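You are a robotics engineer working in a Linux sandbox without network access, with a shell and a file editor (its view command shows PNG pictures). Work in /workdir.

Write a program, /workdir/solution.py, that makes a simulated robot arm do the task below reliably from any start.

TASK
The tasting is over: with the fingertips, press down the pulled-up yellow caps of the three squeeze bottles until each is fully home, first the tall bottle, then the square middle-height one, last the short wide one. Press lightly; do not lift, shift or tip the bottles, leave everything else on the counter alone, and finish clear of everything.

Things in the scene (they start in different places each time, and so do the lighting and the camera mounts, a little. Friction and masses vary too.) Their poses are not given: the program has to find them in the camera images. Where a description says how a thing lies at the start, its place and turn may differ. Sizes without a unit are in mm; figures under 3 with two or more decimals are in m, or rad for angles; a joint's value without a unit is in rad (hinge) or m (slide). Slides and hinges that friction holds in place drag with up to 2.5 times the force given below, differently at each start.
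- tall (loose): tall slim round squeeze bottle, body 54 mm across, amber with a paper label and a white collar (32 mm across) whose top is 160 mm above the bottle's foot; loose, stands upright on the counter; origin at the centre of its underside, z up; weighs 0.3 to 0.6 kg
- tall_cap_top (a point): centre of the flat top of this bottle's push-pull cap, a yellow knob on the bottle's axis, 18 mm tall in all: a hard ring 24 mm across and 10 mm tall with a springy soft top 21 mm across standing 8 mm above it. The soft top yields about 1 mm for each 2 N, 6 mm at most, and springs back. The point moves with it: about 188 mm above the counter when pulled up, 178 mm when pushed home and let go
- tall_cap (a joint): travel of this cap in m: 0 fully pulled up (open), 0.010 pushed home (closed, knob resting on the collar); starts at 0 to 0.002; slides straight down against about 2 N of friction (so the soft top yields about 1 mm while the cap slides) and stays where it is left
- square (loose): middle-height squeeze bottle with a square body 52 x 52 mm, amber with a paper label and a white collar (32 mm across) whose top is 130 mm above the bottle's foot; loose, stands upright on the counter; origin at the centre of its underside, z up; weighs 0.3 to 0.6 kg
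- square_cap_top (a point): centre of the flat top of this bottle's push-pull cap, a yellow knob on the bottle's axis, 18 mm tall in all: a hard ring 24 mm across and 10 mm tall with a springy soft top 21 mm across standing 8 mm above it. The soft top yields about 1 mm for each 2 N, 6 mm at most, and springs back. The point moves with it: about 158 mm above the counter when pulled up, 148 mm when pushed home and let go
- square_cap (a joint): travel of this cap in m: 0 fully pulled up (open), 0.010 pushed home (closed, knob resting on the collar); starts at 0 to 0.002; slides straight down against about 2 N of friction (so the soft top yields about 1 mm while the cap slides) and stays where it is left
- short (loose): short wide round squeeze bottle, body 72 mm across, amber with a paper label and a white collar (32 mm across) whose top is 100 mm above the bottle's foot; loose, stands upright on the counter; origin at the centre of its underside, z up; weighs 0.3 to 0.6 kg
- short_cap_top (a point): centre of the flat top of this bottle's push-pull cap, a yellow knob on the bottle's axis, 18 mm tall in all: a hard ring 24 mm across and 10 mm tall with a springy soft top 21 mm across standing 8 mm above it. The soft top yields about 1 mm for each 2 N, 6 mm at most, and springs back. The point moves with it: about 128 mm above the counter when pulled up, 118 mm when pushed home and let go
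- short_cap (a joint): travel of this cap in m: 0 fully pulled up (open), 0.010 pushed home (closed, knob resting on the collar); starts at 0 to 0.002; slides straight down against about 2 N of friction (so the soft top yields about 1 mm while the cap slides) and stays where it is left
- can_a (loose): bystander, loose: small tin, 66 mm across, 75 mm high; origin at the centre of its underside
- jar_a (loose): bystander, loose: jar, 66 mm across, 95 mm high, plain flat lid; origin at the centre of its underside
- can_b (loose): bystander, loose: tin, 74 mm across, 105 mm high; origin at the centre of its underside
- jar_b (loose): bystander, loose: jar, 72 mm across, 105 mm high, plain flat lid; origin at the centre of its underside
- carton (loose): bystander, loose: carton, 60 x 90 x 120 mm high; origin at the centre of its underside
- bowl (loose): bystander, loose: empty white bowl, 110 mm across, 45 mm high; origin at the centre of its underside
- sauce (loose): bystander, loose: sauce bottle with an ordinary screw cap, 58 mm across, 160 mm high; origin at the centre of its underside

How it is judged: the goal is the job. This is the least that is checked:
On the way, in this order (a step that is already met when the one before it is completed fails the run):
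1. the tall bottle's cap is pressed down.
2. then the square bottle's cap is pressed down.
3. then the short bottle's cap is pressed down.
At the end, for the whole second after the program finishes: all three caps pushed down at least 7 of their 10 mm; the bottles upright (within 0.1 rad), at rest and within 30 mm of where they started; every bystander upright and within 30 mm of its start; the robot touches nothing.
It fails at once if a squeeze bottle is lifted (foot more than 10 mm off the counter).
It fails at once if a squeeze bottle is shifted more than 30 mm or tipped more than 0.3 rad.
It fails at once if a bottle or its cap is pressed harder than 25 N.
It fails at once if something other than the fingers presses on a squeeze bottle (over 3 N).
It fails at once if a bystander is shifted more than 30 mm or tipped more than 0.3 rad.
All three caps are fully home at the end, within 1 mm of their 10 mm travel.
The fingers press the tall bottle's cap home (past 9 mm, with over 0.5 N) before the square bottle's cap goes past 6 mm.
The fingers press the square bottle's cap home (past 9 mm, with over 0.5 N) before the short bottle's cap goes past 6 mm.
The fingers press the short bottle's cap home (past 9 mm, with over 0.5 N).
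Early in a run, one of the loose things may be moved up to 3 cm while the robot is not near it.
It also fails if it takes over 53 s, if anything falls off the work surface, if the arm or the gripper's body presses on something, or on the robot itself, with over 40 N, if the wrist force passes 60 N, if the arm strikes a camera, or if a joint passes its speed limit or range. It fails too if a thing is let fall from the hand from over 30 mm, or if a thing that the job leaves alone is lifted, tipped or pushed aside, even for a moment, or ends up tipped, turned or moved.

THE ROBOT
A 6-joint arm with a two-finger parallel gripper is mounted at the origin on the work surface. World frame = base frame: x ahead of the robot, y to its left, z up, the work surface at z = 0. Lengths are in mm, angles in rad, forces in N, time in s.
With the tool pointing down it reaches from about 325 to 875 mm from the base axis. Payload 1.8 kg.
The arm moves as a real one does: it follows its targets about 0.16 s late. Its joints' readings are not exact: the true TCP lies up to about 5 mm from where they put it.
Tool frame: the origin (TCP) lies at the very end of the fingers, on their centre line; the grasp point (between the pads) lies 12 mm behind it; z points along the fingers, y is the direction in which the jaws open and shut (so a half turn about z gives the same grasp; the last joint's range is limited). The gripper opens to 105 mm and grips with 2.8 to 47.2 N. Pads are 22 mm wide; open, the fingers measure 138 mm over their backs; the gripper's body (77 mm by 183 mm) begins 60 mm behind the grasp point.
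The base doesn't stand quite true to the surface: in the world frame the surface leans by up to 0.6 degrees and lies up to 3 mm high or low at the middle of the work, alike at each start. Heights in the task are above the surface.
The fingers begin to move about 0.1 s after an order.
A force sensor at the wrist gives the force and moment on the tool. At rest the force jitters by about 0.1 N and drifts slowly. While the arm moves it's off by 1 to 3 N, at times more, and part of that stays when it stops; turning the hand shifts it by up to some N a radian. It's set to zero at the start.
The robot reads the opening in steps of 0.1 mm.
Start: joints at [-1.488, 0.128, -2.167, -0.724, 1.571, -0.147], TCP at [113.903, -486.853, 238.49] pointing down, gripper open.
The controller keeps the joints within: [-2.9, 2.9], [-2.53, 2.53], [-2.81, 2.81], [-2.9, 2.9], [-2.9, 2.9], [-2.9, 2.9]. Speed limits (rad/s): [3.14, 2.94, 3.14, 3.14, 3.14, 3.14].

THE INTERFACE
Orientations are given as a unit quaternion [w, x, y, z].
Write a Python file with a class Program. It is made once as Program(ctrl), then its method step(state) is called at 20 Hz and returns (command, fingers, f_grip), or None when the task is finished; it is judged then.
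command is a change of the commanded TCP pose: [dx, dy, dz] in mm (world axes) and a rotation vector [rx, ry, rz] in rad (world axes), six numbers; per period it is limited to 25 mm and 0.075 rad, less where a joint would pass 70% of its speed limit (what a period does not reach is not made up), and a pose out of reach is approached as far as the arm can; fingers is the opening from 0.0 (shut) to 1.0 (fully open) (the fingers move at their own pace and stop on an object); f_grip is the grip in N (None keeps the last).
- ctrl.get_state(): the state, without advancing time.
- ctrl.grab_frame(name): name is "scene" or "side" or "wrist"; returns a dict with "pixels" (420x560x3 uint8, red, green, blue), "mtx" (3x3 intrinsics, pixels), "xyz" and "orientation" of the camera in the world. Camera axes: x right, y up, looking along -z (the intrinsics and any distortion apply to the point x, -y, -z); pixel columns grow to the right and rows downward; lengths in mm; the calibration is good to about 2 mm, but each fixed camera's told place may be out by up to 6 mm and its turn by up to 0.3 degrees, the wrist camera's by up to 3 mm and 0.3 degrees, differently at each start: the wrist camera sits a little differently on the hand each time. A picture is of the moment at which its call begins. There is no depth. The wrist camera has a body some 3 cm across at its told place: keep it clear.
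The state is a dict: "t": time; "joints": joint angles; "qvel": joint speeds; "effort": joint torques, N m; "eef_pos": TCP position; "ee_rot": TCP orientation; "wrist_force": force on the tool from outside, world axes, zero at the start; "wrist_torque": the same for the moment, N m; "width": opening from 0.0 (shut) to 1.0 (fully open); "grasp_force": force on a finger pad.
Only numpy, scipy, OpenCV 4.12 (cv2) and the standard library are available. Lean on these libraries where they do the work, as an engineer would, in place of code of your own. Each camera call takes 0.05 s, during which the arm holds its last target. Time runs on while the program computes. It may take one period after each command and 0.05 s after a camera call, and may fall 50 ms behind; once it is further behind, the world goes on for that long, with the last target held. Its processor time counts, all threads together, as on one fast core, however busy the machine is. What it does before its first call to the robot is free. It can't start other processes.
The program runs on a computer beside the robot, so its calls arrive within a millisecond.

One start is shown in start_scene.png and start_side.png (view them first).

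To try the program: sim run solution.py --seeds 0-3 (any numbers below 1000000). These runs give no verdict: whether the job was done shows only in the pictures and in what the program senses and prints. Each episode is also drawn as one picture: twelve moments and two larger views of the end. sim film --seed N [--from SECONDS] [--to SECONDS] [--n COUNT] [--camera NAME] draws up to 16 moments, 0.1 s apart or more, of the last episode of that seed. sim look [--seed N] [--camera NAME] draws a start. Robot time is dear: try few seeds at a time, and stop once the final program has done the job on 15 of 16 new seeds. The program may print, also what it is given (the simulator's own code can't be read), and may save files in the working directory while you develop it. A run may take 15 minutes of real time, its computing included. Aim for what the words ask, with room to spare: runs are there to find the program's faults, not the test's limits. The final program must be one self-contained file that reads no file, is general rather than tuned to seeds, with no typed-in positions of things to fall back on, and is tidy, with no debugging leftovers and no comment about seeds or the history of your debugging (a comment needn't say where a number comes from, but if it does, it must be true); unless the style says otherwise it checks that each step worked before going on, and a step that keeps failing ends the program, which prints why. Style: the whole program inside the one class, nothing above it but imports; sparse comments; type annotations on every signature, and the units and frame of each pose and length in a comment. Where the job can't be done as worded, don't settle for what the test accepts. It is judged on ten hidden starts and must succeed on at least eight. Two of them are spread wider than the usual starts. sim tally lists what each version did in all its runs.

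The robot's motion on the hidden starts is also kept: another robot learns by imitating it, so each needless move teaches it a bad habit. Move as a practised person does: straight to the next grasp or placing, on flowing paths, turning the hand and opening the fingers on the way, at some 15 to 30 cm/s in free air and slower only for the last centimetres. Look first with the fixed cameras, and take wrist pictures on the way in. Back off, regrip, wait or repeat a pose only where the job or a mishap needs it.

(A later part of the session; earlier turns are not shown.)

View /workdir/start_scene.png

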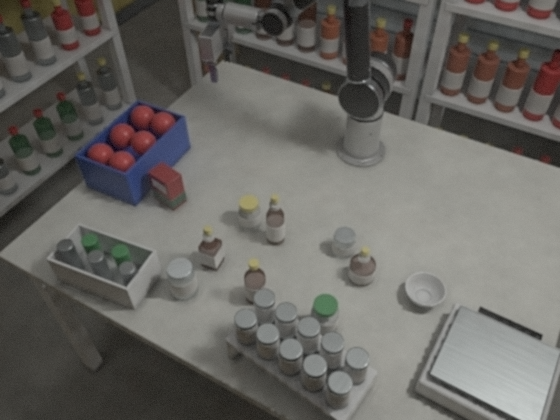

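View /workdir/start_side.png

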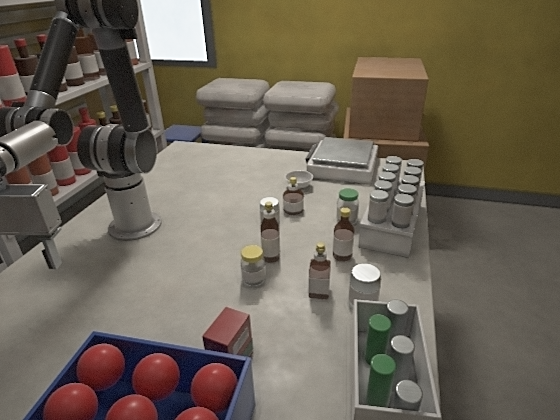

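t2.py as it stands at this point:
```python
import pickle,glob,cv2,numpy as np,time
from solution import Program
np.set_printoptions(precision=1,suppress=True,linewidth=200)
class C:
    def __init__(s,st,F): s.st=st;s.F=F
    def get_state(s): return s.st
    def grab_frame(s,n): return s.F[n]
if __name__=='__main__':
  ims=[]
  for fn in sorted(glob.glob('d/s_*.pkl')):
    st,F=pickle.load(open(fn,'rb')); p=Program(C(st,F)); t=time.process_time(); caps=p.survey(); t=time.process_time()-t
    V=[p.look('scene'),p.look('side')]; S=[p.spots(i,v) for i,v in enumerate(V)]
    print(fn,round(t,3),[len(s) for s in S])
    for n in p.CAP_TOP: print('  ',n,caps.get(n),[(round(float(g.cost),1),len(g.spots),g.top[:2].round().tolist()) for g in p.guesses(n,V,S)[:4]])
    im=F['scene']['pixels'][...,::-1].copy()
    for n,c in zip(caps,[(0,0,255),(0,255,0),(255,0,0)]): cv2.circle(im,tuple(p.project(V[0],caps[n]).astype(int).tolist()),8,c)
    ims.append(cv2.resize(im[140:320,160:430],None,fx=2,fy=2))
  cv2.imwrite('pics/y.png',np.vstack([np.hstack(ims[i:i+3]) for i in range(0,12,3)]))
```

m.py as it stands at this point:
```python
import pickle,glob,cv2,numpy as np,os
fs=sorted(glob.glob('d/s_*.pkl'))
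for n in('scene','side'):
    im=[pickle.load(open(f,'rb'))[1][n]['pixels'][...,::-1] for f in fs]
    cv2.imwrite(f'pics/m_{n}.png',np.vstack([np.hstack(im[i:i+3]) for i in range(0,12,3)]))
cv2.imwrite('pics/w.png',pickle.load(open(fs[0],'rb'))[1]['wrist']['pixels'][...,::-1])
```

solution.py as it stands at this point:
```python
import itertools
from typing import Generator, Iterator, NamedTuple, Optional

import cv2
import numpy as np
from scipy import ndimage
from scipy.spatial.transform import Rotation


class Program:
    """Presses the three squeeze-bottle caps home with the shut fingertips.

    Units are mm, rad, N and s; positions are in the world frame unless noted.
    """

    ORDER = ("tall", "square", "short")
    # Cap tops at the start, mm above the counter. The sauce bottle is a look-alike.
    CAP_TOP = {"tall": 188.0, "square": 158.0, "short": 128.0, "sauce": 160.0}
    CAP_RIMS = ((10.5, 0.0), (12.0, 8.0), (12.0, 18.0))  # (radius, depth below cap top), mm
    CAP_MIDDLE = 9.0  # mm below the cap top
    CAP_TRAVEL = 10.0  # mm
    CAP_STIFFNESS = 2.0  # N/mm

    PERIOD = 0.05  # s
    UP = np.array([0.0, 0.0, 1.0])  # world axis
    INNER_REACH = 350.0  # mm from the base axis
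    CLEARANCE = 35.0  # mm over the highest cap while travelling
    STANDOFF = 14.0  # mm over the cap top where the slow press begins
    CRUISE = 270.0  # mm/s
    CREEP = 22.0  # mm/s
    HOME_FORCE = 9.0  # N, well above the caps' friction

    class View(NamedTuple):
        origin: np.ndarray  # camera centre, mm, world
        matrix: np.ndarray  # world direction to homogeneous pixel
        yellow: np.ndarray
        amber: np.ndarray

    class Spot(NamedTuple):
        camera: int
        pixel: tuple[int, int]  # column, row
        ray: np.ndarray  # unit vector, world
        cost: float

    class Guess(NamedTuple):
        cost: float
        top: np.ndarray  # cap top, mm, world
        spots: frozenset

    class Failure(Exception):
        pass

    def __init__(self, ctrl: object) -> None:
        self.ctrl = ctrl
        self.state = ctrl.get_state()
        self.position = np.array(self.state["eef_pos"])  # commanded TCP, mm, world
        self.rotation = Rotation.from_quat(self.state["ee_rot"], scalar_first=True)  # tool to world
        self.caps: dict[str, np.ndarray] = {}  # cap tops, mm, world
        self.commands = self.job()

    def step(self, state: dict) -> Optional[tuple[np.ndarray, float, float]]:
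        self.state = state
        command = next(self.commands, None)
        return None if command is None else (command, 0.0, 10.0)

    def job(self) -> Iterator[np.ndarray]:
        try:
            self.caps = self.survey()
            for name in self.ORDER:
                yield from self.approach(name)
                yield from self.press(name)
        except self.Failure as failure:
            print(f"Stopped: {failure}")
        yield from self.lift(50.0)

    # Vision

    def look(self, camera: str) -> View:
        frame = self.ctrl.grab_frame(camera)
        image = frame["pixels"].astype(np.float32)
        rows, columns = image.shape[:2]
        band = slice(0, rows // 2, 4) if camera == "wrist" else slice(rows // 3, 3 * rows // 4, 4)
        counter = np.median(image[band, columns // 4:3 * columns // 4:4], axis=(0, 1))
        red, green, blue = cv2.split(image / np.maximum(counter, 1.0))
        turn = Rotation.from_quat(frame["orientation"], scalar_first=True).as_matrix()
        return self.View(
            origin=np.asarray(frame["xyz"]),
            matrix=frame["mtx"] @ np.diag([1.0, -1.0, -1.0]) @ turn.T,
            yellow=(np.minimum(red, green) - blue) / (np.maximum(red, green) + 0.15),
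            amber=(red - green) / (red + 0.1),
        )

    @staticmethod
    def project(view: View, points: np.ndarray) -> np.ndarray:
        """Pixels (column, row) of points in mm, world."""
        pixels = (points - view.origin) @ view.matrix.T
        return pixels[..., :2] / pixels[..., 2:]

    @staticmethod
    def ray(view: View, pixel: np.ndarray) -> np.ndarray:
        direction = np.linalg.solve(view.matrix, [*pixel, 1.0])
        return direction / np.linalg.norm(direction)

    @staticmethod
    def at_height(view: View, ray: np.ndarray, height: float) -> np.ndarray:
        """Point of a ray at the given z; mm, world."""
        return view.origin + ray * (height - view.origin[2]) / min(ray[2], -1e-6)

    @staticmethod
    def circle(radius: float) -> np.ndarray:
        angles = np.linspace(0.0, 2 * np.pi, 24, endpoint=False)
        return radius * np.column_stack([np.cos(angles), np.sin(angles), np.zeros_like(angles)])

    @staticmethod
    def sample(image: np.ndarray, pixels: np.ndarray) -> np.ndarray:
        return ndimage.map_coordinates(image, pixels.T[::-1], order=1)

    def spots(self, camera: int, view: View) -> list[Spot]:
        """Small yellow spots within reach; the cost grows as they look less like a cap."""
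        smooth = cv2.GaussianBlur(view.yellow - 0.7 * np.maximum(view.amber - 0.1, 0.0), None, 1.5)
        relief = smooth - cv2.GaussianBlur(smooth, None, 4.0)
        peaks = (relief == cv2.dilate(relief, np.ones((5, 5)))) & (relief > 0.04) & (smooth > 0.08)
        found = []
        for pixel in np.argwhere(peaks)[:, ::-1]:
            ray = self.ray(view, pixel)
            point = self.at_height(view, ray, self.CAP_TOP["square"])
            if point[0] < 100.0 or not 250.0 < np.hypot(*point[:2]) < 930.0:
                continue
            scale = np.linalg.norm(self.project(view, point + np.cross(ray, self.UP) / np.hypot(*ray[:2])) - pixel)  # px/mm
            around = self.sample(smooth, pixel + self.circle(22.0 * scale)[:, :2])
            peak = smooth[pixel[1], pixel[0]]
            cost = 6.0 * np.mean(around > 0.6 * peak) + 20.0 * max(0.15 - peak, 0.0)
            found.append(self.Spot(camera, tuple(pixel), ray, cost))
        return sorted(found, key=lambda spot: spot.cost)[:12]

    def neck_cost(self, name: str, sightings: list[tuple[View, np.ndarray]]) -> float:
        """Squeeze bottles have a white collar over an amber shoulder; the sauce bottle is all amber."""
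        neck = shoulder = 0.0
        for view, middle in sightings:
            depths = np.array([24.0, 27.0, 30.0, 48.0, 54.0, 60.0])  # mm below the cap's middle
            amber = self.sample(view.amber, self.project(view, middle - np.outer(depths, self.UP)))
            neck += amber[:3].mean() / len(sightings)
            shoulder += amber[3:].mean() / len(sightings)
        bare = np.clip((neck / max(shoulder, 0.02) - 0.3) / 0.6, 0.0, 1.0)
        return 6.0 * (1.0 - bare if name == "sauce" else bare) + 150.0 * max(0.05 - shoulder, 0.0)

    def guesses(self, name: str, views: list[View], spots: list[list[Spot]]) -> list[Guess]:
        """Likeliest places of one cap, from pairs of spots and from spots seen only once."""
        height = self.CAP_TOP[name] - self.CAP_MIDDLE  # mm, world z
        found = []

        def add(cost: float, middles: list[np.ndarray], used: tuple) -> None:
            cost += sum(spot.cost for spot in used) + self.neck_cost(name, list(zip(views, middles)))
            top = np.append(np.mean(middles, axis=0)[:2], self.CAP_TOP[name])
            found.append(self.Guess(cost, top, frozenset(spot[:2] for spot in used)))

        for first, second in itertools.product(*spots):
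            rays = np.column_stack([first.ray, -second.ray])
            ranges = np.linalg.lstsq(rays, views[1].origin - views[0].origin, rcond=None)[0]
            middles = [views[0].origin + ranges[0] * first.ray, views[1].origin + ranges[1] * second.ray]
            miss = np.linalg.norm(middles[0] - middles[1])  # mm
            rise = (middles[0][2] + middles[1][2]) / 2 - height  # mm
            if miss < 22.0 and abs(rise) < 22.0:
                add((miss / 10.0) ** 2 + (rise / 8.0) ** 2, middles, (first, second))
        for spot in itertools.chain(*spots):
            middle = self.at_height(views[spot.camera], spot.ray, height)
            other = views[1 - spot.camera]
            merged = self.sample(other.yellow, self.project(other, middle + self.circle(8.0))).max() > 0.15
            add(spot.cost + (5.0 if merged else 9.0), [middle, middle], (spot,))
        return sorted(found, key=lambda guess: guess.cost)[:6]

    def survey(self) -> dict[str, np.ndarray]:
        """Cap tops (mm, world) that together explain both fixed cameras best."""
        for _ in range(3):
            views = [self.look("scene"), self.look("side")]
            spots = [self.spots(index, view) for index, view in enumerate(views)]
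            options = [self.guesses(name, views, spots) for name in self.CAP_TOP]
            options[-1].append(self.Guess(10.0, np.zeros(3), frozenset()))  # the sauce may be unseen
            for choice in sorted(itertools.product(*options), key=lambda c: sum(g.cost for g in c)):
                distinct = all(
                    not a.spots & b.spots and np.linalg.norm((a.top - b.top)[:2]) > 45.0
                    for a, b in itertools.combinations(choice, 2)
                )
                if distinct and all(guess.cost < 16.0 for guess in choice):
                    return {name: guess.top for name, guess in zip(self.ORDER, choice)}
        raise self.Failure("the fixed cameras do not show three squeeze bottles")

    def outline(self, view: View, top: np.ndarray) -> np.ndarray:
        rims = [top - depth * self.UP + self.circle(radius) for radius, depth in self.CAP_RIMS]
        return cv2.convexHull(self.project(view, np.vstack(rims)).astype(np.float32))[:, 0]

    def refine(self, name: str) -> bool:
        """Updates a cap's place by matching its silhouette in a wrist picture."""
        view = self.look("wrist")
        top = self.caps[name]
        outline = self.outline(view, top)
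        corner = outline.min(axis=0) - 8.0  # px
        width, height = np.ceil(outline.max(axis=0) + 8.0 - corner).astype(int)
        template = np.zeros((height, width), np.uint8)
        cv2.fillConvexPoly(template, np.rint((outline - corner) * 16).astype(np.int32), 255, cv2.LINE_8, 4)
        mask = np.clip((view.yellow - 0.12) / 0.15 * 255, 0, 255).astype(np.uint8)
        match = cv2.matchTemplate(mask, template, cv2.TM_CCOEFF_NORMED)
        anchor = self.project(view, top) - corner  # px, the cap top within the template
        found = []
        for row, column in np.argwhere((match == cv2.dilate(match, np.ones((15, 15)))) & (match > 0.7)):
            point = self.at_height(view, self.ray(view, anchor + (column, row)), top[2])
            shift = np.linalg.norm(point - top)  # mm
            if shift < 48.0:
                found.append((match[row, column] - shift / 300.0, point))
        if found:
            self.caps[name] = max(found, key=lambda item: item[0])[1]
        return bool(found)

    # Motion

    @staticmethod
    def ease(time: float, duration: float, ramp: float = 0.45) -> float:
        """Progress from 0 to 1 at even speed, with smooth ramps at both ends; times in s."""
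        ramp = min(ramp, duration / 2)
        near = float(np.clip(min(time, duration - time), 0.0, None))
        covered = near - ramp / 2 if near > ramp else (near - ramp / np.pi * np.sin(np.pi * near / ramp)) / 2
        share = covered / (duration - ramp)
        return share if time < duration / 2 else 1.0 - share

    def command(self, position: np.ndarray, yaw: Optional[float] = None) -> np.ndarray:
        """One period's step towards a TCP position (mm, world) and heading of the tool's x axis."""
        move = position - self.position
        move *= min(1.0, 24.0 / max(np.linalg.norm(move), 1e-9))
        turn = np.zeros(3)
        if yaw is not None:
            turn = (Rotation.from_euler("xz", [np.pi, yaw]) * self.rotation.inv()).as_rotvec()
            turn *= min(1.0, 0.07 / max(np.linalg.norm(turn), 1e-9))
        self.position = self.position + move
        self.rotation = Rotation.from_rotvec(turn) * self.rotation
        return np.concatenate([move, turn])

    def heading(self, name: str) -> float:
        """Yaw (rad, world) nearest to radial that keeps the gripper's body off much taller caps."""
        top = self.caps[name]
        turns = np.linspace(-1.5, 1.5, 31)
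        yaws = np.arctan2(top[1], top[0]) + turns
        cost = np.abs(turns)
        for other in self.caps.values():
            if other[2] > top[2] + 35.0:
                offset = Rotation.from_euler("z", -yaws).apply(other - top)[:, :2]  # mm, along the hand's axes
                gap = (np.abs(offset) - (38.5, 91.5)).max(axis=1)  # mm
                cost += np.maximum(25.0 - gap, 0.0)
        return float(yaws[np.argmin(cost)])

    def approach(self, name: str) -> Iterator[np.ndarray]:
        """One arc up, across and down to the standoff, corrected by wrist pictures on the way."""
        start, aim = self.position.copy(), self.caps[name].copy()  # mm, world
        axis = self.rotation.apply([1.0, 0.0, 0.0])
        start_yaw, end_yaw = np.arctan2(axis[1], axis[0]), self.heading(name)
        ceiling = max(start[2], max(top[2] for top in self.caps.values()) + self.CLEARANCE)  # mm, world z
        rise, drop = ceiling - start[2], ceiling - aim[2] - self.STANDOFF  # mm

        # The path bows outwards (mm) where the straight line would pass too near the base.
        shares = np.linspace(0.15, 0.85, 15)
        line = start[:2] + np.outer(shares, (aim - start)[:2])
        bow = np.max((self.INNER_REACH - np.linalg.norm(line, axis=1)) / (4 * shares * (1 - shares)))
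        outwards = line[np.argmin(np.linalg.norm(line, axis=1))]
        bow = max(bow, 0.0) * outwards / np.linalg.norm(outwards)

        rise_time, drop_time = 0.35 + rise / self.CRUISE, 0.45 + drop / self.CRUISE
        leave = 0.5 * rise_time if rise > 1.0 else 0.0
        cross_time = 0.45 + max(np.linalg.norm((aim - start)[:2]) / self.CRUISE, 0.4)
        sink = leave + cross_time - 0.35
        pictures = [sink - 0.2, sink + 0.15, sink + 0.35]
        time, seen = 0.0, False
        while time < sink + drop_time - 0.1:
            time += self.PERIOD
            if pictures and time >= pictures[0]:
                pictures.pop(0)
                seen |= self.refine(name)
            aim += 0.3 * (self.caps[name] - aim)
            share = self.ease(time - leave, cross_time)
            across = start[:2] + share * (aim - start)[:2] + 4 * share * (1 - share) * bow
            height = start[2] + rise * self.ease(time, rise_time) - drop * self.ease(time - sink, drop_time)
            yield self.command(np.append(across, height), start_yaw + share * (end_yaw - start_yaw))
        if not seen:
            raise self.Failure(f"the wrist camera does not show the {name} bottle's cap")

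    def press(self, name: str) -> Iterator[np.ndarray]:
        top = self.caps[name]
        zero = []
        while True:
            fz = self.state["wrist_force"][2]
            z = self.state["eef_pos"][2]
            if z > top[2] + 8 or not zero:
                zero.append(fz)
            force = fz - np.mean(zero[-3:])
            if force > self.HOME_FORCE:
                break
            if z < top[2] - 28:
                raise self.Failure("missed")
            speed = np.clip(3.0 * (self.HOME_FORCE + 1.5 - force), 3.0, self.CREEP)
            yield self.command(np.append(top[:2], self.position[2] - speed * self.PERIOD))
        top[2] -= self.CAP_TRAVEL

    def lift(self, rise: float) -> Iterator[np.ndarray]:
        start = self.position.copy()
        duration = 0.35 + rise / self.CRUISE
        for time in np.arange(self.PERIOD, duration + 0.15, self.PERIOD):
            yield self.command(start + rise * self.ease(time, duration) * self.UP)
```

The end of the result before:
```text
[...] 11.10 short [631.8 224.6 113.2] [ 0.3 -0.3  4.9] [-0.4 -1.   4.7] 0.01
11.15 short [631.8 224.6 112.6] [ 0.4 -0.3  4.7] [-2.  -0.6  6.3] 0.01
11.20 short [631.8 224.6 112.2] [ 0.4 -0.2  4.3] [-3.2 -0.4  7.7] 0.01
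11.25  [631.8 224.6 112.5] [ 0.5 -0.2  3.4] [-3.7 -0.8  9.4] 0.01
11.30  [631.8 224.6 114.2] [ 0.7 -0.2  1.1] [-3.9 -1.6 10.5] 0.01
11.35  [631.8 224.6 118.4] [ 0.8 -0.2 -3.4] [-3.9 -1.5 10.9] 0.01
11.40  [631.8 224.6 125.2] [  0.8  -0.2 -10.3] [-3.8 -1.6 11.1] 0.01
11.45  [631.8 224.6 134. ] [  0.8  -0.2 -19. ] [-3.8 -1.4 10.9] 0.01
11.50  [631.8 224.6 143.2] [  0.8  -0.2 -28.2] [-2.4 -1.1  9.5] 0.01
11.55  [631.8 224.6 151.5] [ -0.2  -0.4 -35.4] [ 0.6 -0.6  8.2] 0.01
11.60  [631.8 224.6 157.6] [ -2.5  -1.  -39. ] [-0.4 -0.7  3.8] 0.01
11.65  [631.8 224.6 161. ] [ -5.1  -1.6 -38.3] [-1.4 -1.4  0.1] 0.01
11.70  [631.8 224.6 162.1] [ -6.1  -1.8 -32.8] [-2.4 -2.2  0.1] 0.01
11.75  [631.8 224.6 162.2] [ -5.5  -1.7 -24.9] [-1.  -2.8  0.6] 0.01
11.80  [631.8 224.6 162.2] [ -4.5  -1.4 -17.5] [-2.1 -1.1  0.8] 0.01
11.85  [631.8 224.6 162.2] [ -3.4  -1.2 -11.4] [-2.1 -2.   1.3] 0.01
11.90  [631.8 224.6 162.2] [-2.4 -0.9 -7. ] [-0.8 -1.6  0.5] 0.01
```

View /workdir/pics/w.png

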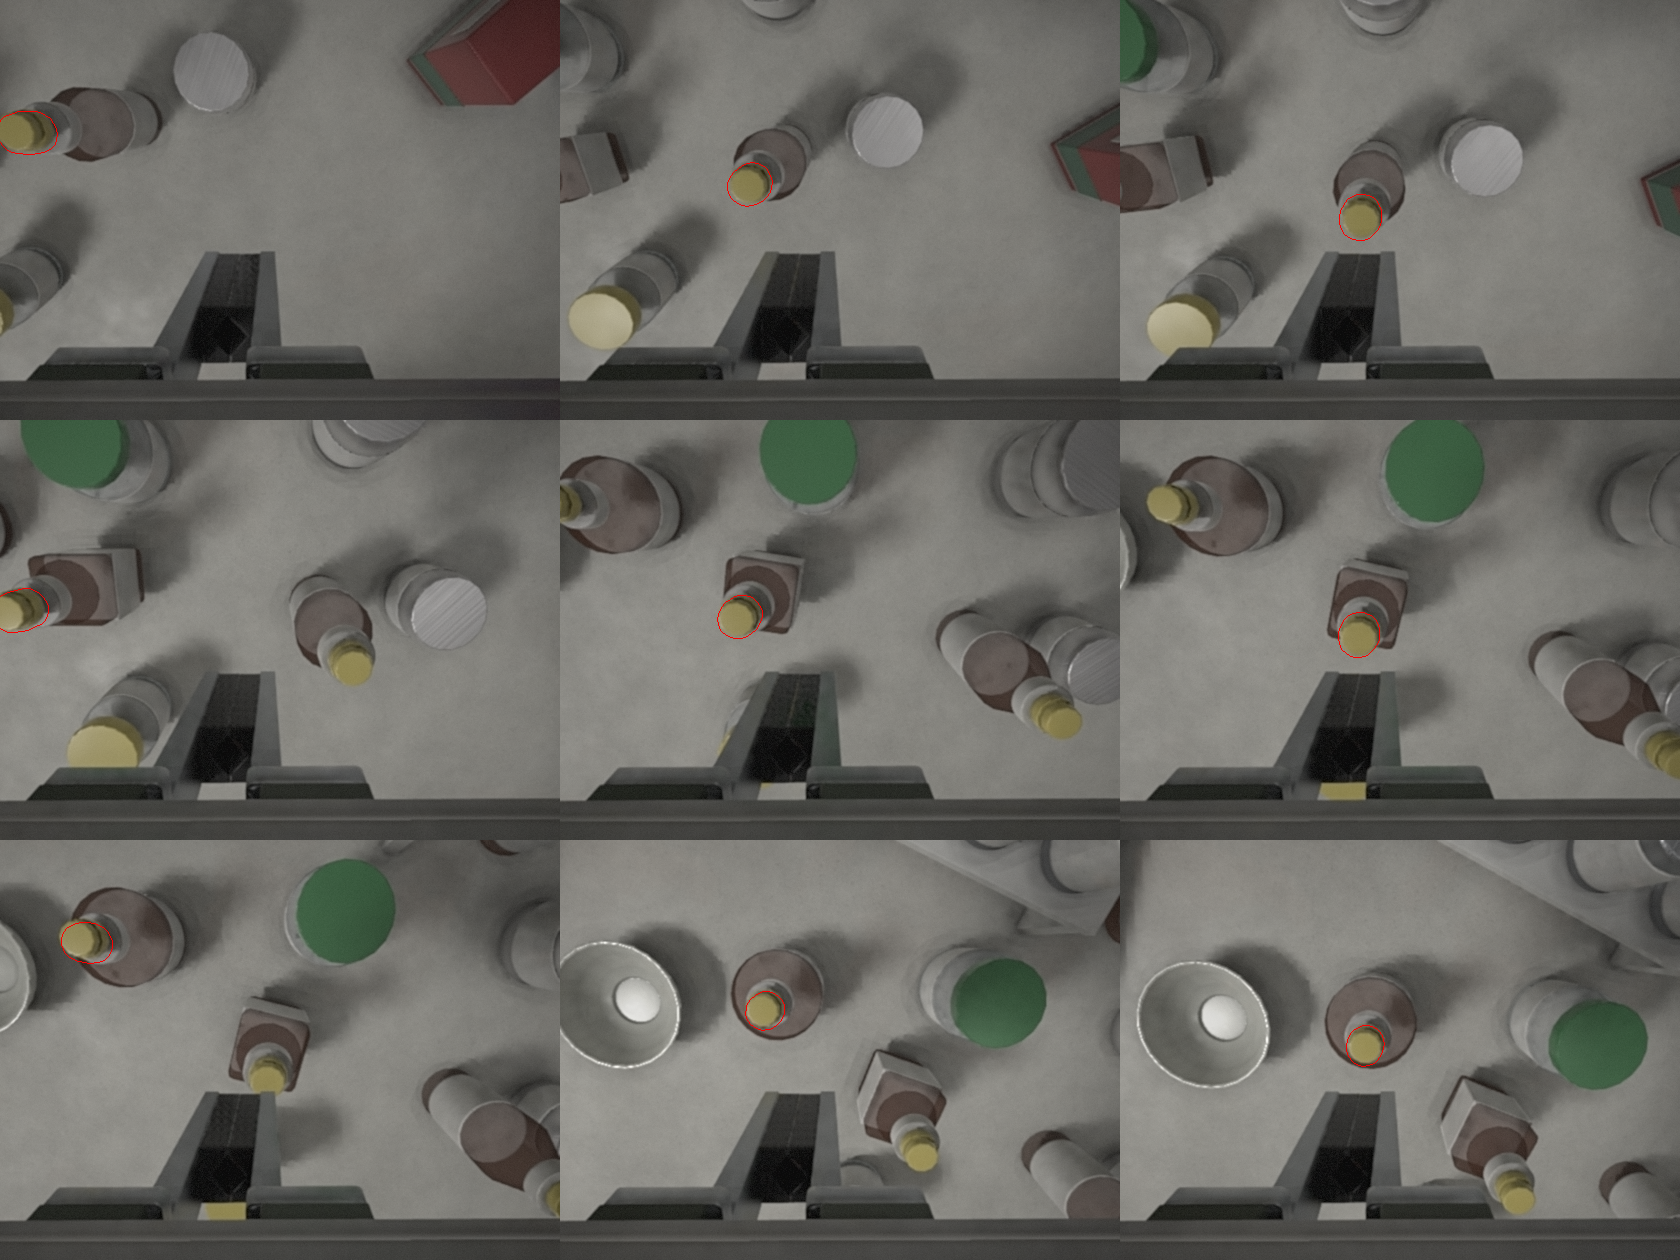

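```bash
cd /workdir; cat > ed.py <<'E'
s=open('solution.py').read()
def rep(a,b):
    global s
    assert s.count(a)==1,a
    s=s.replace(a,b)
def between(a,b,new):
    global s
    i=s.index(a); j=s.index(b,i) if b else len(s)
    s=s[:i]+new+s[j:]
rep("Generator, ","")
between("    STANDOFF =","    class View",'''    VIEW_HEIGHT = 70.0  # mm over a cap, from where the wrist camera sees it past the fingers
    STANDOFF = 11.0  # mm over the cap top where the slow press begins
    CRUISE = 270.0  # mm/s
    CREEP = 24.0  # mm/s
    HOME_FORCE = 8.0  # N, well above the caps' friction
    FIRM_FORCE = 12.0  # N, for a cap that has not been felt to slide

''')
between("    def job(","    # Vision",'''    def job(self) -> Iterator[np.ndarray]:
        try:
            self.caps = self.survey()
            for name in self.ORDER:
                yield from self.close_cap(name)
            yield from self.glide(self.position + 50.0 * self.UP)
        except self.Failure as failure:
            print(f"Stopped: {failure}")

    def close_cap(self, name: str) -> Iterator[np.ndarray]:
        for _ in range(3):
            try:
                yield from self.approach(name)
                yield from self.press(name)
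                return
            except self.Failure as failure:
                print(f"The {name} bottle: {failure}")
            yield from self.back_off(name)
        raise self.Failure(f"three tries at the {name} bottle's cap failed")

''')
rep('''        turn = Rotation.from_quat(frame''','''        amber = (red - green) / (red + 0.1)
        yellow = (np.minimum(red, green) - blue) / (np.maximum(red, green) + 0.15)
        turn = Rotation.from_quat(frame''')
between("            yellow=(np","        )\n\n    @static",'''            yellow=yellow - 0.7 * np.maximum(amber - 0.1, 0.0),
            amber=amber,
''')
rep("view.yellow - 0.7 * np.maximum(view.amber - 0.1, 0.0), None","view.yellow, None")
rep('''            scale = np.linalg.norm(self.project(view, point + np.cross(ray, self.UP) / np.hypot(*ray[:2])) - pixel)  # px/mm
''','''            sideways = np.cross(ray, self.UP) / np.hypot(*ray[:2])
            scale = np.linalg.norm(self.project(view, point + sideways) - pixel)  # px/mm
''')
rep("zip(self.ORDER, choice)}","zip(self.CAP_TOP, choice) if guess.spots}")
between("    def outline(","    # Motion",'''    def outline(self, view: View, top: np.ndarray) -> np.ndarray:
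        """Silhouette (px) of a cap with its top at the given point; mm, world."""
        rims = [top - depth * self.UP + self.circle(radius) for radius, depth in self.CAP_RIMS]
        return cv2.convexHull(self.project(view, np.vstack(rims)).astype(np.float32))[:, 0]

    def unobstructed(self, view: View) -> np.ndarray:
        """1 where the wrist camera sees past the shut fingers, else 0."""
        box = list(itertools.product((-11.0, 11.0), (-19.0, 19.0), (0.0, -70.0)))  # mm, tool frame
        turn = Rotation.from_quat(self.state["ee_rot"], scalar_first=True)
        corners = self.project(view, self.state["eef_pos"] + turn.apply(box)).astype(np.int32)
        return cv2.fillConvexPoly(np.ones_like(view.yellow), cv2.convexHull(corners), 0.0)

    def likeness(self, view: View, top: np.ndarray) -> np.ndarray:
        """Per pixel, the correlation with the visible part of a cap like the one at top (mm, world)."""
        outline = self.outline(view, top) - self.project(view, top)
        anchor = np.ceil(8.0 - outline.min(axis=0)).astype(int)  # px, the cap top within the template
        width, height = np.ceil(outline.max(axis=0) + 8.0 + anchor).astype(int)
        window = np.ones((height, width), np.float32)
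        cap = cv2.fillConvexPoly(np.zeros_like(window), np.rint(outline + anchor).astype(np.int32), 1.0)
        visible = self.unobstructed(view)
        yellow = visible * np.clip((view.yellow - 0.08) / 0.14, 0.0, 1.0)
        count, on_cap, total, squares, overlap = (
            cv2.filter2D(image, -1, kernel, anchor=anchor.tolist(), borderType=cv2.BORDER_CONSTANT)
            for image, kernel in (
                (visible, window), (visible, cap), (yellow, window), (yellow**2, window), (yellow, cap)
            )
        )
        spread = (count * squares - total**2) * on_cap * (count - on_cap)
        correlation = (count * overlap - total * on_cap) / np.sqrt(np.maximum(spread, 1.0))
        return correlation * ((on_cap > 0.6 * cap.sum()) & (overlap > 0.25 * on_cap))

    def refine(self, name: str) -> bool:
        """Updates a cap's place from a wrist picture; False if the cap is not seen."""
        view = self.look("wrist")
        top = self.caps[name]  # mm, world
        match = self.likeness(view, top)
        peaks = (match == cv2.dilate(match, np.ones((15, 15)))) & (match > 0.72)
        found = []
        for pixel in np.argwhere(peaks)[:, ::-1]:
            point = self.at_height(view, self.ray(view, pixel), top[2])  # mm, world
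            nearest = min(self.caps, key=lambda cap: np.linalg.norm(self.project(view, self.caps[cap]) - pixel))
            if nearest == name and np.linalg.norm(point - top) < 50.0:
                found.append((match[pixel[1], pixel[0]], point))
        if found:
            self.caps[name] = max(found, key=lambda item: item[0])[1]
        return bool(found)

''')
rep('''        ceiling = max(start[2], max(top[2] for top in self.caps.values()) + self.CLEARANCE)  # mm, world z
''','''        ceiling = self.travel_height(name)  # mm, world z
''')
rep('''    def approach(''','''    def travel_height(self, name: str) -> float:
        """World z (mm) of the TCP on its way to a cap."""
        highest = max(top[2] for top in self.caps.values())
        return max(self.position[2], highest + self.CLEARANCE, self.caps[name][2] + self.VIEW_HEIGHT)

    def approach(''')
rep("leave = 0.5 * rise_time if rise > 1.0 else 0.0","leave = 0.5 * rise_time if rise > self.CLEARANCE else 0.0")
rep("[sink - 0.2, sink + 0.15, sink + 0.35]","[sink + 0.1, sink + 0.35]")
rep('''                seen |= self.refine(name)
''','''                seen |= self.refine(name)
                if not (seen or pictures):
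                    raise self.Failure("the wrist camera does not show its cap")
''')
between("        if not seen:\n",None,'''
    def press(self, name: str) -> Iterator[np.ndarray]:
        """Pushes until the cap has slid and then stands firm, and eases off it."""
        top = self.caps[name]  # mm, world
        unloaded, forces = [self.state["wrist_force"][2]], []
        touch = None  # mm, world z of the unsquashed cap top when first felt
        problem = "the press did not come to an end"
        for _ in range(100):
            height, reading = self.state["eef_pos"][2], self.state["wrist_force"][2]
            if height > top[2] + 6.0:
                unloaded.append(reading)
            force = reading - np.median(unloaded[-9:])
            forces.append(force)
            level = height + force / self.CAP_STIFFNESS  # mm, world z of the unsquashed cap top
            if touch is None and len(forces) > 4 and min(forces[-2:]) > 1.2:
                touch = level + self.CREEP * self.PERIOD
            slid = 0.0 if touch is None else touch - level  # mm
            if force > self.HOME_FORCE and slid > 0.65 * self.CAP_TRAVEL:
                problem = None
                break
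            if force > self.FIRM_FORCE:
                problem = None if level < top[2] - self.CAP_TRAVEL / 2 else "its cap does not go down"
                break
            if level < top[2] - self.CAP_TRAVEL - 12.0:
                problem = "the fingers missed its cap"
                break
            wanted = self.HOME_FORCE if force <= self.HOME_FORCE else self.FIRM_FORCE
            speed = np.clip(4.0 * (wanted + 1.0 - force), 4.0, self.CREEP)  # mm/s
            across = self.position[:2] + 0.4 * (top - self.position)[:2]  # mm, world
            yield self.command(np.append(across, self.position[2] - speed * self.PERIOD))
        # The arm swerves when it rises fast, so the load comes off slowly.
        for _ in range(5):
            yield self.command(self.position + 2.0 * self.UP)
        if problem:
            raise self.Failure(problem)
        top[2] -= self.CAP_TRAVEL

    def back_off(self, name: str) -> Iterator[np.ndarray]:
        """Looks for a cap again from where the fingers cannot hide it."""
        if self.position[2] < self.caps[name][2] + self.STANDOFF:
            yield from self.glide(np.append(self.position[:2], self.travel_height(name)))
        vantage = self.caps[name] + self.rotation.apply([-25.0, 0.0, -95.0])  # mm, world
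        yield from self.glide(vantage)
        self.refine(name)

    def glide(self, goal: np.ndarray) -> Iterator[np.ndarray]:
        """Straight move of the TCP to a goal; mm, world."""
        start = self.position.copy()  # mm, world
        duration = 0.35 + np.linalg.norm(goal - start) / self.CRUISE
        for time in np.arange(self.PERIOD, duration + 0.15, self.PERIOD):
            yield self.command(start + (goal - start) * self.ease(time, duration))
''')
open('solution.py','w').write(s)
E
python3 ed.py && python3 t2.py | grep -v sauce | cut -c1-60 | paste - - - - | cut -c1-230
cat > t4.py <<'E'
# summary of the last N logged runs: press traces, wrist matches
import pickle,glob,cv2,numpy as np,sys,os,time
from solution import Program
from t2 import C
fs=sorted(glob.glob('d/r_*'),key=os.path.getmtime)[-int(sys.argv[1]):]
rows=[];pl=[]
for fn in fs:
    log,fr,caps=pickle.load(open(fn,'rb')); out=fn[4:-4]; P=np.full((200,400,3),255,np.uint8)
    for f in(0,5,10): cv2.line(P,(0,170-f*12),(400,170-f*12),(210,210,210))
    for d in(0,10): cv2.line(P,(170+d*10,0),(170+d*10,200),(210,210,210))
    for n,col in zip(Program.ORDER,[(0,0,255),(0,160,0),(255,0,0)]):
        L=[s for s,p,ph in log if ph==n]
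        if not L: continue
        z=np.array([s['eef_pos'][2] for s in L])-Program.CAP_TOP[n]; F=np.array([s['wrist_force'][2] for s in L]); F-=np.median(F[z>6][-9:])
        cv2.polylines(P,[np.c_[170-z*10,170-F*12].astype(np.int32)],False,col)
        j=F.argmax(); i=np.where(F[:j]<1.0)[0][-1]+1
        out+=' | touch %.1f slid %.1f F %.1f'%(z[i]+F[i]/2,z[i]+F[i]/2-z[j]-F[j]/2,F[j])
    cv2.putText(P,fn[4:-4],(5,15),0,.5,(0,0,0)); pl.append(P); ims=[]; sc=[]
    for n,st,f,c,cur in fr[:-3]:
        if n!='wrist':continue
        p=Program(C(st,{n:f})); t0=time.process_time(); v=p.look(n); im=f['pixels'][...,::-1].copy(); t=np.append(caps[cur][:2],c[cur][2]); m=p.likeness(v,t); t0=time.process_time()-t0
        im[p.unobstructed(v)==0,0]=150
        cv2.polylines(im,[np.rint(p.outline(v,t)).astype(np.int32)],True,(0,0,255)); u=p.project(v,t)
        sc.append(round(float(cv2.getRectSubPix(m,(13,13),tuple(u)).max()),2)); ims.append(cv2.getRectSubPix(im,(140,140),tuple(u)))
    rows.append(np.hstack((ims+[ims[0]*0]*6)[:6])); print(out,sc,round(t0,3))
if len(rows)%2: rows.append(rows[0]*0)
while len(pl)%4: pl.append(pl[0]*0)
A=np.vstack([np.hstack(rows[i:i+2]) for i in range(0,len(rows),2)]);B=np.vstack([np.hstack(pl[i:i+4]) for i in range(0,len(pl),4)])
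cv2.imwrite('pics/w.png',np.vstack([A,np.pad(B,((0,0),(0,80),(0,0)))]))
E
cat solution.py devtail.py > dev.py; sim run dev.py --seeds 1-4; python3 t4.py 4
python3 - <<'E'
import pickle,numpy as np
from solution import Program
from t2 import C
st,F=pickle.load(open('d/s_72243080.pkl','rb'));p=Program(C(st,F));a,b=p.look('scene'),p.look('side')
r,s=p.ray(a,(230,308)),p.ray(b,(403,200));t=np.linalg.lstsq(np.c_[r,-s],b.origin-a.origin,rcond=None)[0];print('rack',a.origin+t[0]*r,b.origin+t[1]*s)
E
```

View /workdir/pics/w.png

```text
d/s_66807869.pkl 0.049 [5, 6]	   tall [489.  250.7 188. ] [(0.8, 2, [489.0, 251.0]), (6.2,	   square [612.9  -7.8 158. ] [(1.6, 2, [613.0, -8.0]), (5.0	   short [ 443.8 -213.3  128. ] [(0.6, 2, [444.0, -213.0]), 
d/s_68531019.pkl 0.053 [7, 10]	   tall [ 437.7 -154.2  188. ] [(0.2, 2, [438.0, -154.0]), (	   square [615.3 193.4 158. ] [(1.7, 2, [615.0, 193.0]), (5.	   short [612.9 101.9 128. ] [(0.3, 2, [613.0, 102.0]), (5.0
d/s_69579671.pkl 0.042 [6, 9]	   tall [ 472.4 -368.   188. ] [(0.5, 2, [472.0, -368.0]), (	   square [480.3 130.5 158. ] [(0.1, 2, [480.0, 131.0]), (5.	   short [505.4 282.9 128. ] [(0.0, 2, [505.0, 283.0]), (5.0
d/s_69909822.pkl 0.045 [6, 9]	   tall [ 602.4 -207.9  188. ] [(2.1, 2, [602.0, -208.0]), (	   square [550.7 209.1 158. ] [(0.4, 2, [551.0, 209.0]), (5.	   short [542.5  29.5 128. ] [(0.1, 2, [542.0, 29.0]), (5.0,
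d/s_70306403.pkl 0.045 [6, 10]	   tall [382.  208.2 188. ] [(0.5, 2, [382.0, 208.0]), (5.0,	   square [595.1 -11.6 158. ] [(3.1, 2, [595.0, -12.0]), (5.	   short [ 452.1 -247.2  128. ] [(2.4, 2, [452.0, -247.0]), 
d/s_71219258.pkl 0.045 [8, 9]	   tall [466.8 129.  188. ] [(0.2, 2, [467.0, 129.0]), (5.0,	   square [ 618.7 -311.1  158. ] [(0.3, 2, [619.0, -311.0]),	   short [504.8 -62.  128. ] [(0.0, 2, [505.0, -62.0]), (5.0
d/s_71653231.pkl 0.041 [7, 7]	   tall [456.  216.7 188. ] [(1.4, 2, [456.0, 217.0]), (5.0,	   square [ 405.2 -339.6  158. ] [(3.0, 2, [405.0, -340.0]),	   short [710.9  42.5 128. ] [(3.2, 2, [711.0, 42.0]), (5.2,
d/s_72243080.pkl 0.042 [7, 7]	   tall [542.5 -86.8 188. ] [(0.9, 2, [542.0, -87.0]), (5.0,	   square [576.2 103.8 158. ] [(0.4, 2, [576.0, 104.0]), (5.	   short [629.7 227.1 128. ] [(0.7, 2, [630.0, 227.0]), (5.0
d/s_73353469.pkl 0.048 [8, 9]	   tall [490.6 153.6 188. ] [(1.0, 2, [491.0, 154.0]), (5.0,	   square [ 506.6 -172.3  158. ] [(2.4, 2, [507.0, -172.0]),	   short [654.5 -31.8 128. ] [(2.3, 2, [654.0, -32.0]), (5.0
d/s_75016154.pkl 0.05 [7, 12]	   tall [465.7 -12.1 188. ] [(1.1, 2, [466.0, -12.0]), (5.0,	   square [ 648.6 -241.1  158. ] [(0.9, 2, [649.0, -241.0]),	   short [402.8 307.9 128. ] [(0.7, 2, [403.0, 308.0]), (5.0
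d/s_76122975.pkl 0.04 [6, 8]	   tall [ 457.2 -162.8  188. ] [(0.5, 2, [457.0, -163.0]), (	   square [561.3 -72.8 158. ] [(0.6, 2, [561.0, -73.0]), (5.	   short [602.  230.6 128. ] [(0.4, 2, [602.0, 231.0]), (5.0
d/s_79354910.pkl 0.042 [7, 8]	   tall [ 530.5 -224.8  188. ] [(2.0, 2, [530.0, -225.0]), (	   square [588.1  62.  158. ] [(3.3, 2, [588.0, 62.0]), (5.0	   short [614.3 258.6 128. ] [(0.9, 2, [614.0, 259.0]), (5.0
seed 1: ran (14.55 s)
  peaks (forces smoothed over 0.04 s; joint_speed as a share of its limit): {'wrist_N': 11.29, 'joint_speed': 0.25}
  printed:
     ref tall 3.05 True [-3.9 -0.9] rel [-26. -47.  74.]
     ref tall 3.35 True [-0.7 -0.1] rel [-0. -6. 64.]
    press tall None 5.1 at [486. 153. 178.] rel [ 1.1 -0.4 -2.9]
     ref square 6.75 True [-1.  -0.7] rel [-4. 58. 71.]
     ref square 7.05 True [0.1 0.3] rel [-1. 10. 62.]
    press square None 8.95 at [ 506. -173.  148.] rel [ 1.2 -1.2 -6. ]
     ref short 10.2 True [-2.  -2.1] rel [-39. -40.  84.]
     ref short 10.5 True [-0.4 -0.9] rel [-6. -6. 74.]
    press short None 12.45 at [652. -35. 118.] rel [ 1.1 -0.4 -5.4]
    key 1365531
seed 2: ran (14.75 s)
  peaks (forces smoothed over 0.04 s; joint_speed as a share of its limit): {'wrist_N': 11.49, 'joint_speed': 0.25}
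  printed:
     ref tall 3.05 True [-1.9 -7. ] rel [ -3. -58.  73.]
     ref tall 3.35 True [ 1.  -1.4] rel [ 3. -4. 67.]
    press tall None 5.15 at [381. 200. 178.] rel [ 0.4 -0.5 -2.8]
     ref square 6.7 True [-2.  -9.2] rel [-41.  39.  69.]
     ref square 7.0 True [-1.2  0.6] rel [-7. 10. 61.]
    press square None 8.9 at [592. -20. 148.] rel [ 0.8 -0.6 -4.6]
     ref short 10.35 True [ -3.4 -11.4] rel [30. 48. 84.]
     ref short 10.65 True [0.7 0.5] rel [ 7. 11. 82.]
    press short None 12.65 at [ 449. -258.  118.] rel [ 0.5 -1.9 -6.3]
    key 1382152
seed 3: ran (15.45 s)
  peaks (forces smoothed over 0.04 s; joint_speed as a share of its limit): {'wrist_N': 14.0, 'joint_speed': 0.24}
  printed:
     ref tall 2.45 True [-1.4  1. ] rel [-38. -50.  73.]
     ref tall 2.75 True [0.2 0.1] rel [ -6. -10.  68.]
    press tall None 4.7 at [465. -11. 178.] rel [ 0.4 -0.6 -4.2]
     ref square 6.25 True [-1.6 -0.3] rel [-31.  45.  69.]
     ref square 6.55 True [-0.5  0.4] rel [-4. 10. 58.]
    press square None 8.55 at [ 646. -241.  148.] rel [ 1.1 -1.1 -6. ]
     ref short 11.25 True [-2.6  2.7] rel [ 21. -56.  85.]
     ref short 11.55 True [ 0.5 -1.9] rel [  5. -12.  79.]
    press short None 13.35 at [401. 309. 118.] rel [ 0.7 -0.1 -2.1]
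    key 1381381
seed 4: ran (15.05 s)
  peaks (forces smoothed over 0.04 s; joint_speed as a share of its limit): {'wrist_N': 10.66, 'joint_speed': 0.25}
  printed:
     ref tall 3.35 True [ 6.7 -0.4] rel [-17. -54.  76.]
     ref tall 3.65 True [0.2 1.1] rel [-7. -9. 65.]
    press tall None 5.55 at [496. 252. 178.] rel [ 0.6 -0.3 -1.5]
     ref square 7.05 True [4.7 0.2] rel [-23.  51.  72.]
     ref square 7.35 True [ 0.7 -1. ] rel [-7.  7. 62.]
    press square None 9.2 at [618.  -9. 148.] rel [ 1.3 -0.7 -4.6]
     ref short 10.65 True [ 7.1 -0.4] rel [39. 44. 84.]
     ref short 10.95 True [ 0.5 -0.4] rel [ 3.  6. 82.]
    press short None 12.95 at [ 451. -214.  118.] rel [ 0.4 -1.5 -5.8]
    key 1378952
seed 1 drawn, picture: /workdir/pics/film_17_1.png
seed 2 drawn, picture: /workdir/pics/film_17_2.png
seed 3 drawn, picture: /workdir/pics/film_17_3.png
seed 4 drawn, picture: /workdir/pics/film_17_4.png
4 run
1365531 | touch 1.8 slid 9.3 F 11.1 | touch -1.4 slid 9.3 F 11.0 | touch -0.5 slid 9.3 F 11.2 [0.89, 0.86, 0.87, 0.87, 0.92, 0.93] 0.066
1378952 | touch 1.8 slid 7.9 F 10.6 | touch -0.6 slid 8.6 F 10.9 | touch -1.4 slid 9.2 F 11.3 [0.81, 0.79, 0.82, 0.85, 0.82, 0.86] 0.067
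1381381 | touch 0.1 slid 8.8 F 11.0 | touch -1.0 slid 9.8 F 10.3 | touch 3.5 slid 8.8 F 14.4 [0.84, 0.88, 0.92, 0.88, 0.9, 0.93] 0.077
1382152 | touch 2.3 slid 9.5 F 11.3 | touch 0.9 slid 10.0 F 10.9 | touch -0.9 slid 10.3 F 11.1 [0.87, 0.88, 0.93, 0.88, 0.88, 0.9] 0.063
rack [853.6  48.5 169.2] [854.9  48.2 168.7]
```

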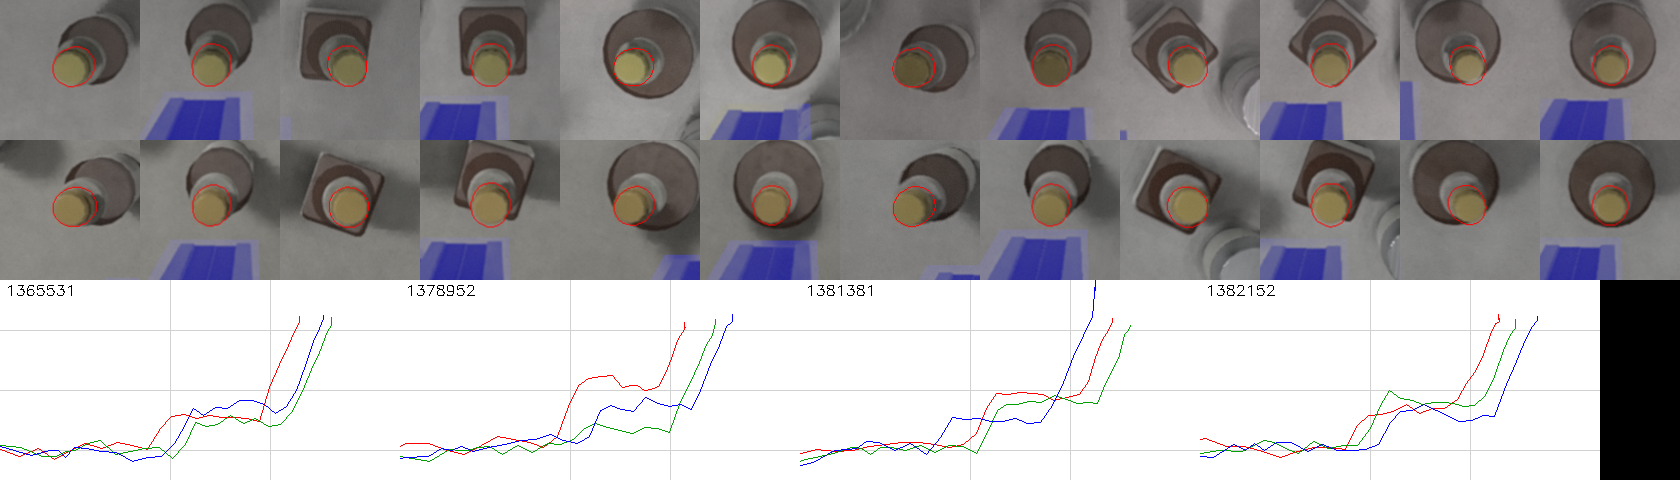

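```bash
cd /workdir; cat > t5.py <<'E'
import pickle,glob,cv2,numpy as np
from t2 import C
src=open('solution.py').read()
D=[pickle.load(open(f,'rb')) for f in glob.glob('d/r_*')]
for a,b in[(.08,.14),(.05,.14),(.11,.12),(.14,.12),(.1,.2)]:
  for rim in('18.0','13.0'):
    g={};exec(src.replace('- 0.08) / 0.14',f'- {a}) / {b}').replace('(12.0, 18.0)',f'(12.0, {rim})'),g);T=[];Fa=[];Y=[]
    for log,fr,caps in D:
        for n,st,f,c,cur in fr[:-3]:
            if n!='wrist' or np.hypot(*(st['eef_pos']-c[cur])[:2])>90:continue
            p=g['Program'](C(st,{n:f}));v=p.look(n);t=np.append(caps[cur][:2],c[cur][2]);m=p.likeness(v,t);u=tuple(p.project(v,t))
            T.append(cv2.getRectSubPix(m,(13,13),u).max());Y.append(cv2.getRectSubPix(v.yellow,(13,13),u).mean())
            for k in c.values(): cv2.circle(m,tuple(np.clip(p.project(v,k),-999,1999).astype(int).tolist()),50,0,-1)
            Fa.append(m.max())
    print(a,b,rim,np.sort(T)[:4].round(2),np.mean(T).round(2),np.sort(Fa)[-5:].round(2),np.sort(Y)[:2].round(2))
E
python3 t5.py
```

View /workdir/pics/film_17_3.png

```text
0.08 0.14 18.0 [0.8 0.8 0.8 0.8] 0.87 [0.6 0.7 0.7 0.8 0.8] [0.2 0.2]
0.08 0.14 13.0 [0.8 0.8 0.9 0.9] 0.9 [0.6 0.7 0.8 0.8 7.8] [0.2 0.2]
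0.05 0.14 18.0 [0.8 0.9 0.9 0.9] 0.92 [0.6 0.6 0.7 0.7 0.8] [0.2 0.2]
0.05 0.14 13.0 [0.9 0.9 0.9 0.9] 0.94 [0.6 0.6 0.7 0.7 0.8] [0.2 0.2]
0.11 0.12 18.0 [0.8 0.8 0.8 0.8] 0.84 [0.7 0.7 0.8 0.8 3.1] [0.2 0.2]
0.11 0.12 13.0 [0.8 0.8 0.8 0.8] 0.87 [0.7 0.7 0.8 0.8 3. ] [0.2 0.2]
0.14 0.12 18.0 [0.7 0.7 0.7 0.7] 0.79 [0.6 0.7 0.7 0.8 0.8] [0.2 0.2]
0.14 0.12 13.0 [0.7 0.7 0.7 0.8] 0.81 [0.5 0.7 0.7 0.8 0.8] [0.2 0.2]
0.1 0.2 18.0 [0.8 0.8 0.8 0.8] 0.82 [0.5 0.7 0.7 0.8 0.8] [0.2 0.2]
0.1 0.2 13.0 [0.8 0.8 0.8 0.8] 0.85 [0.5 0.7 0.7 0.8 0.8] [0.2 0.2]
```

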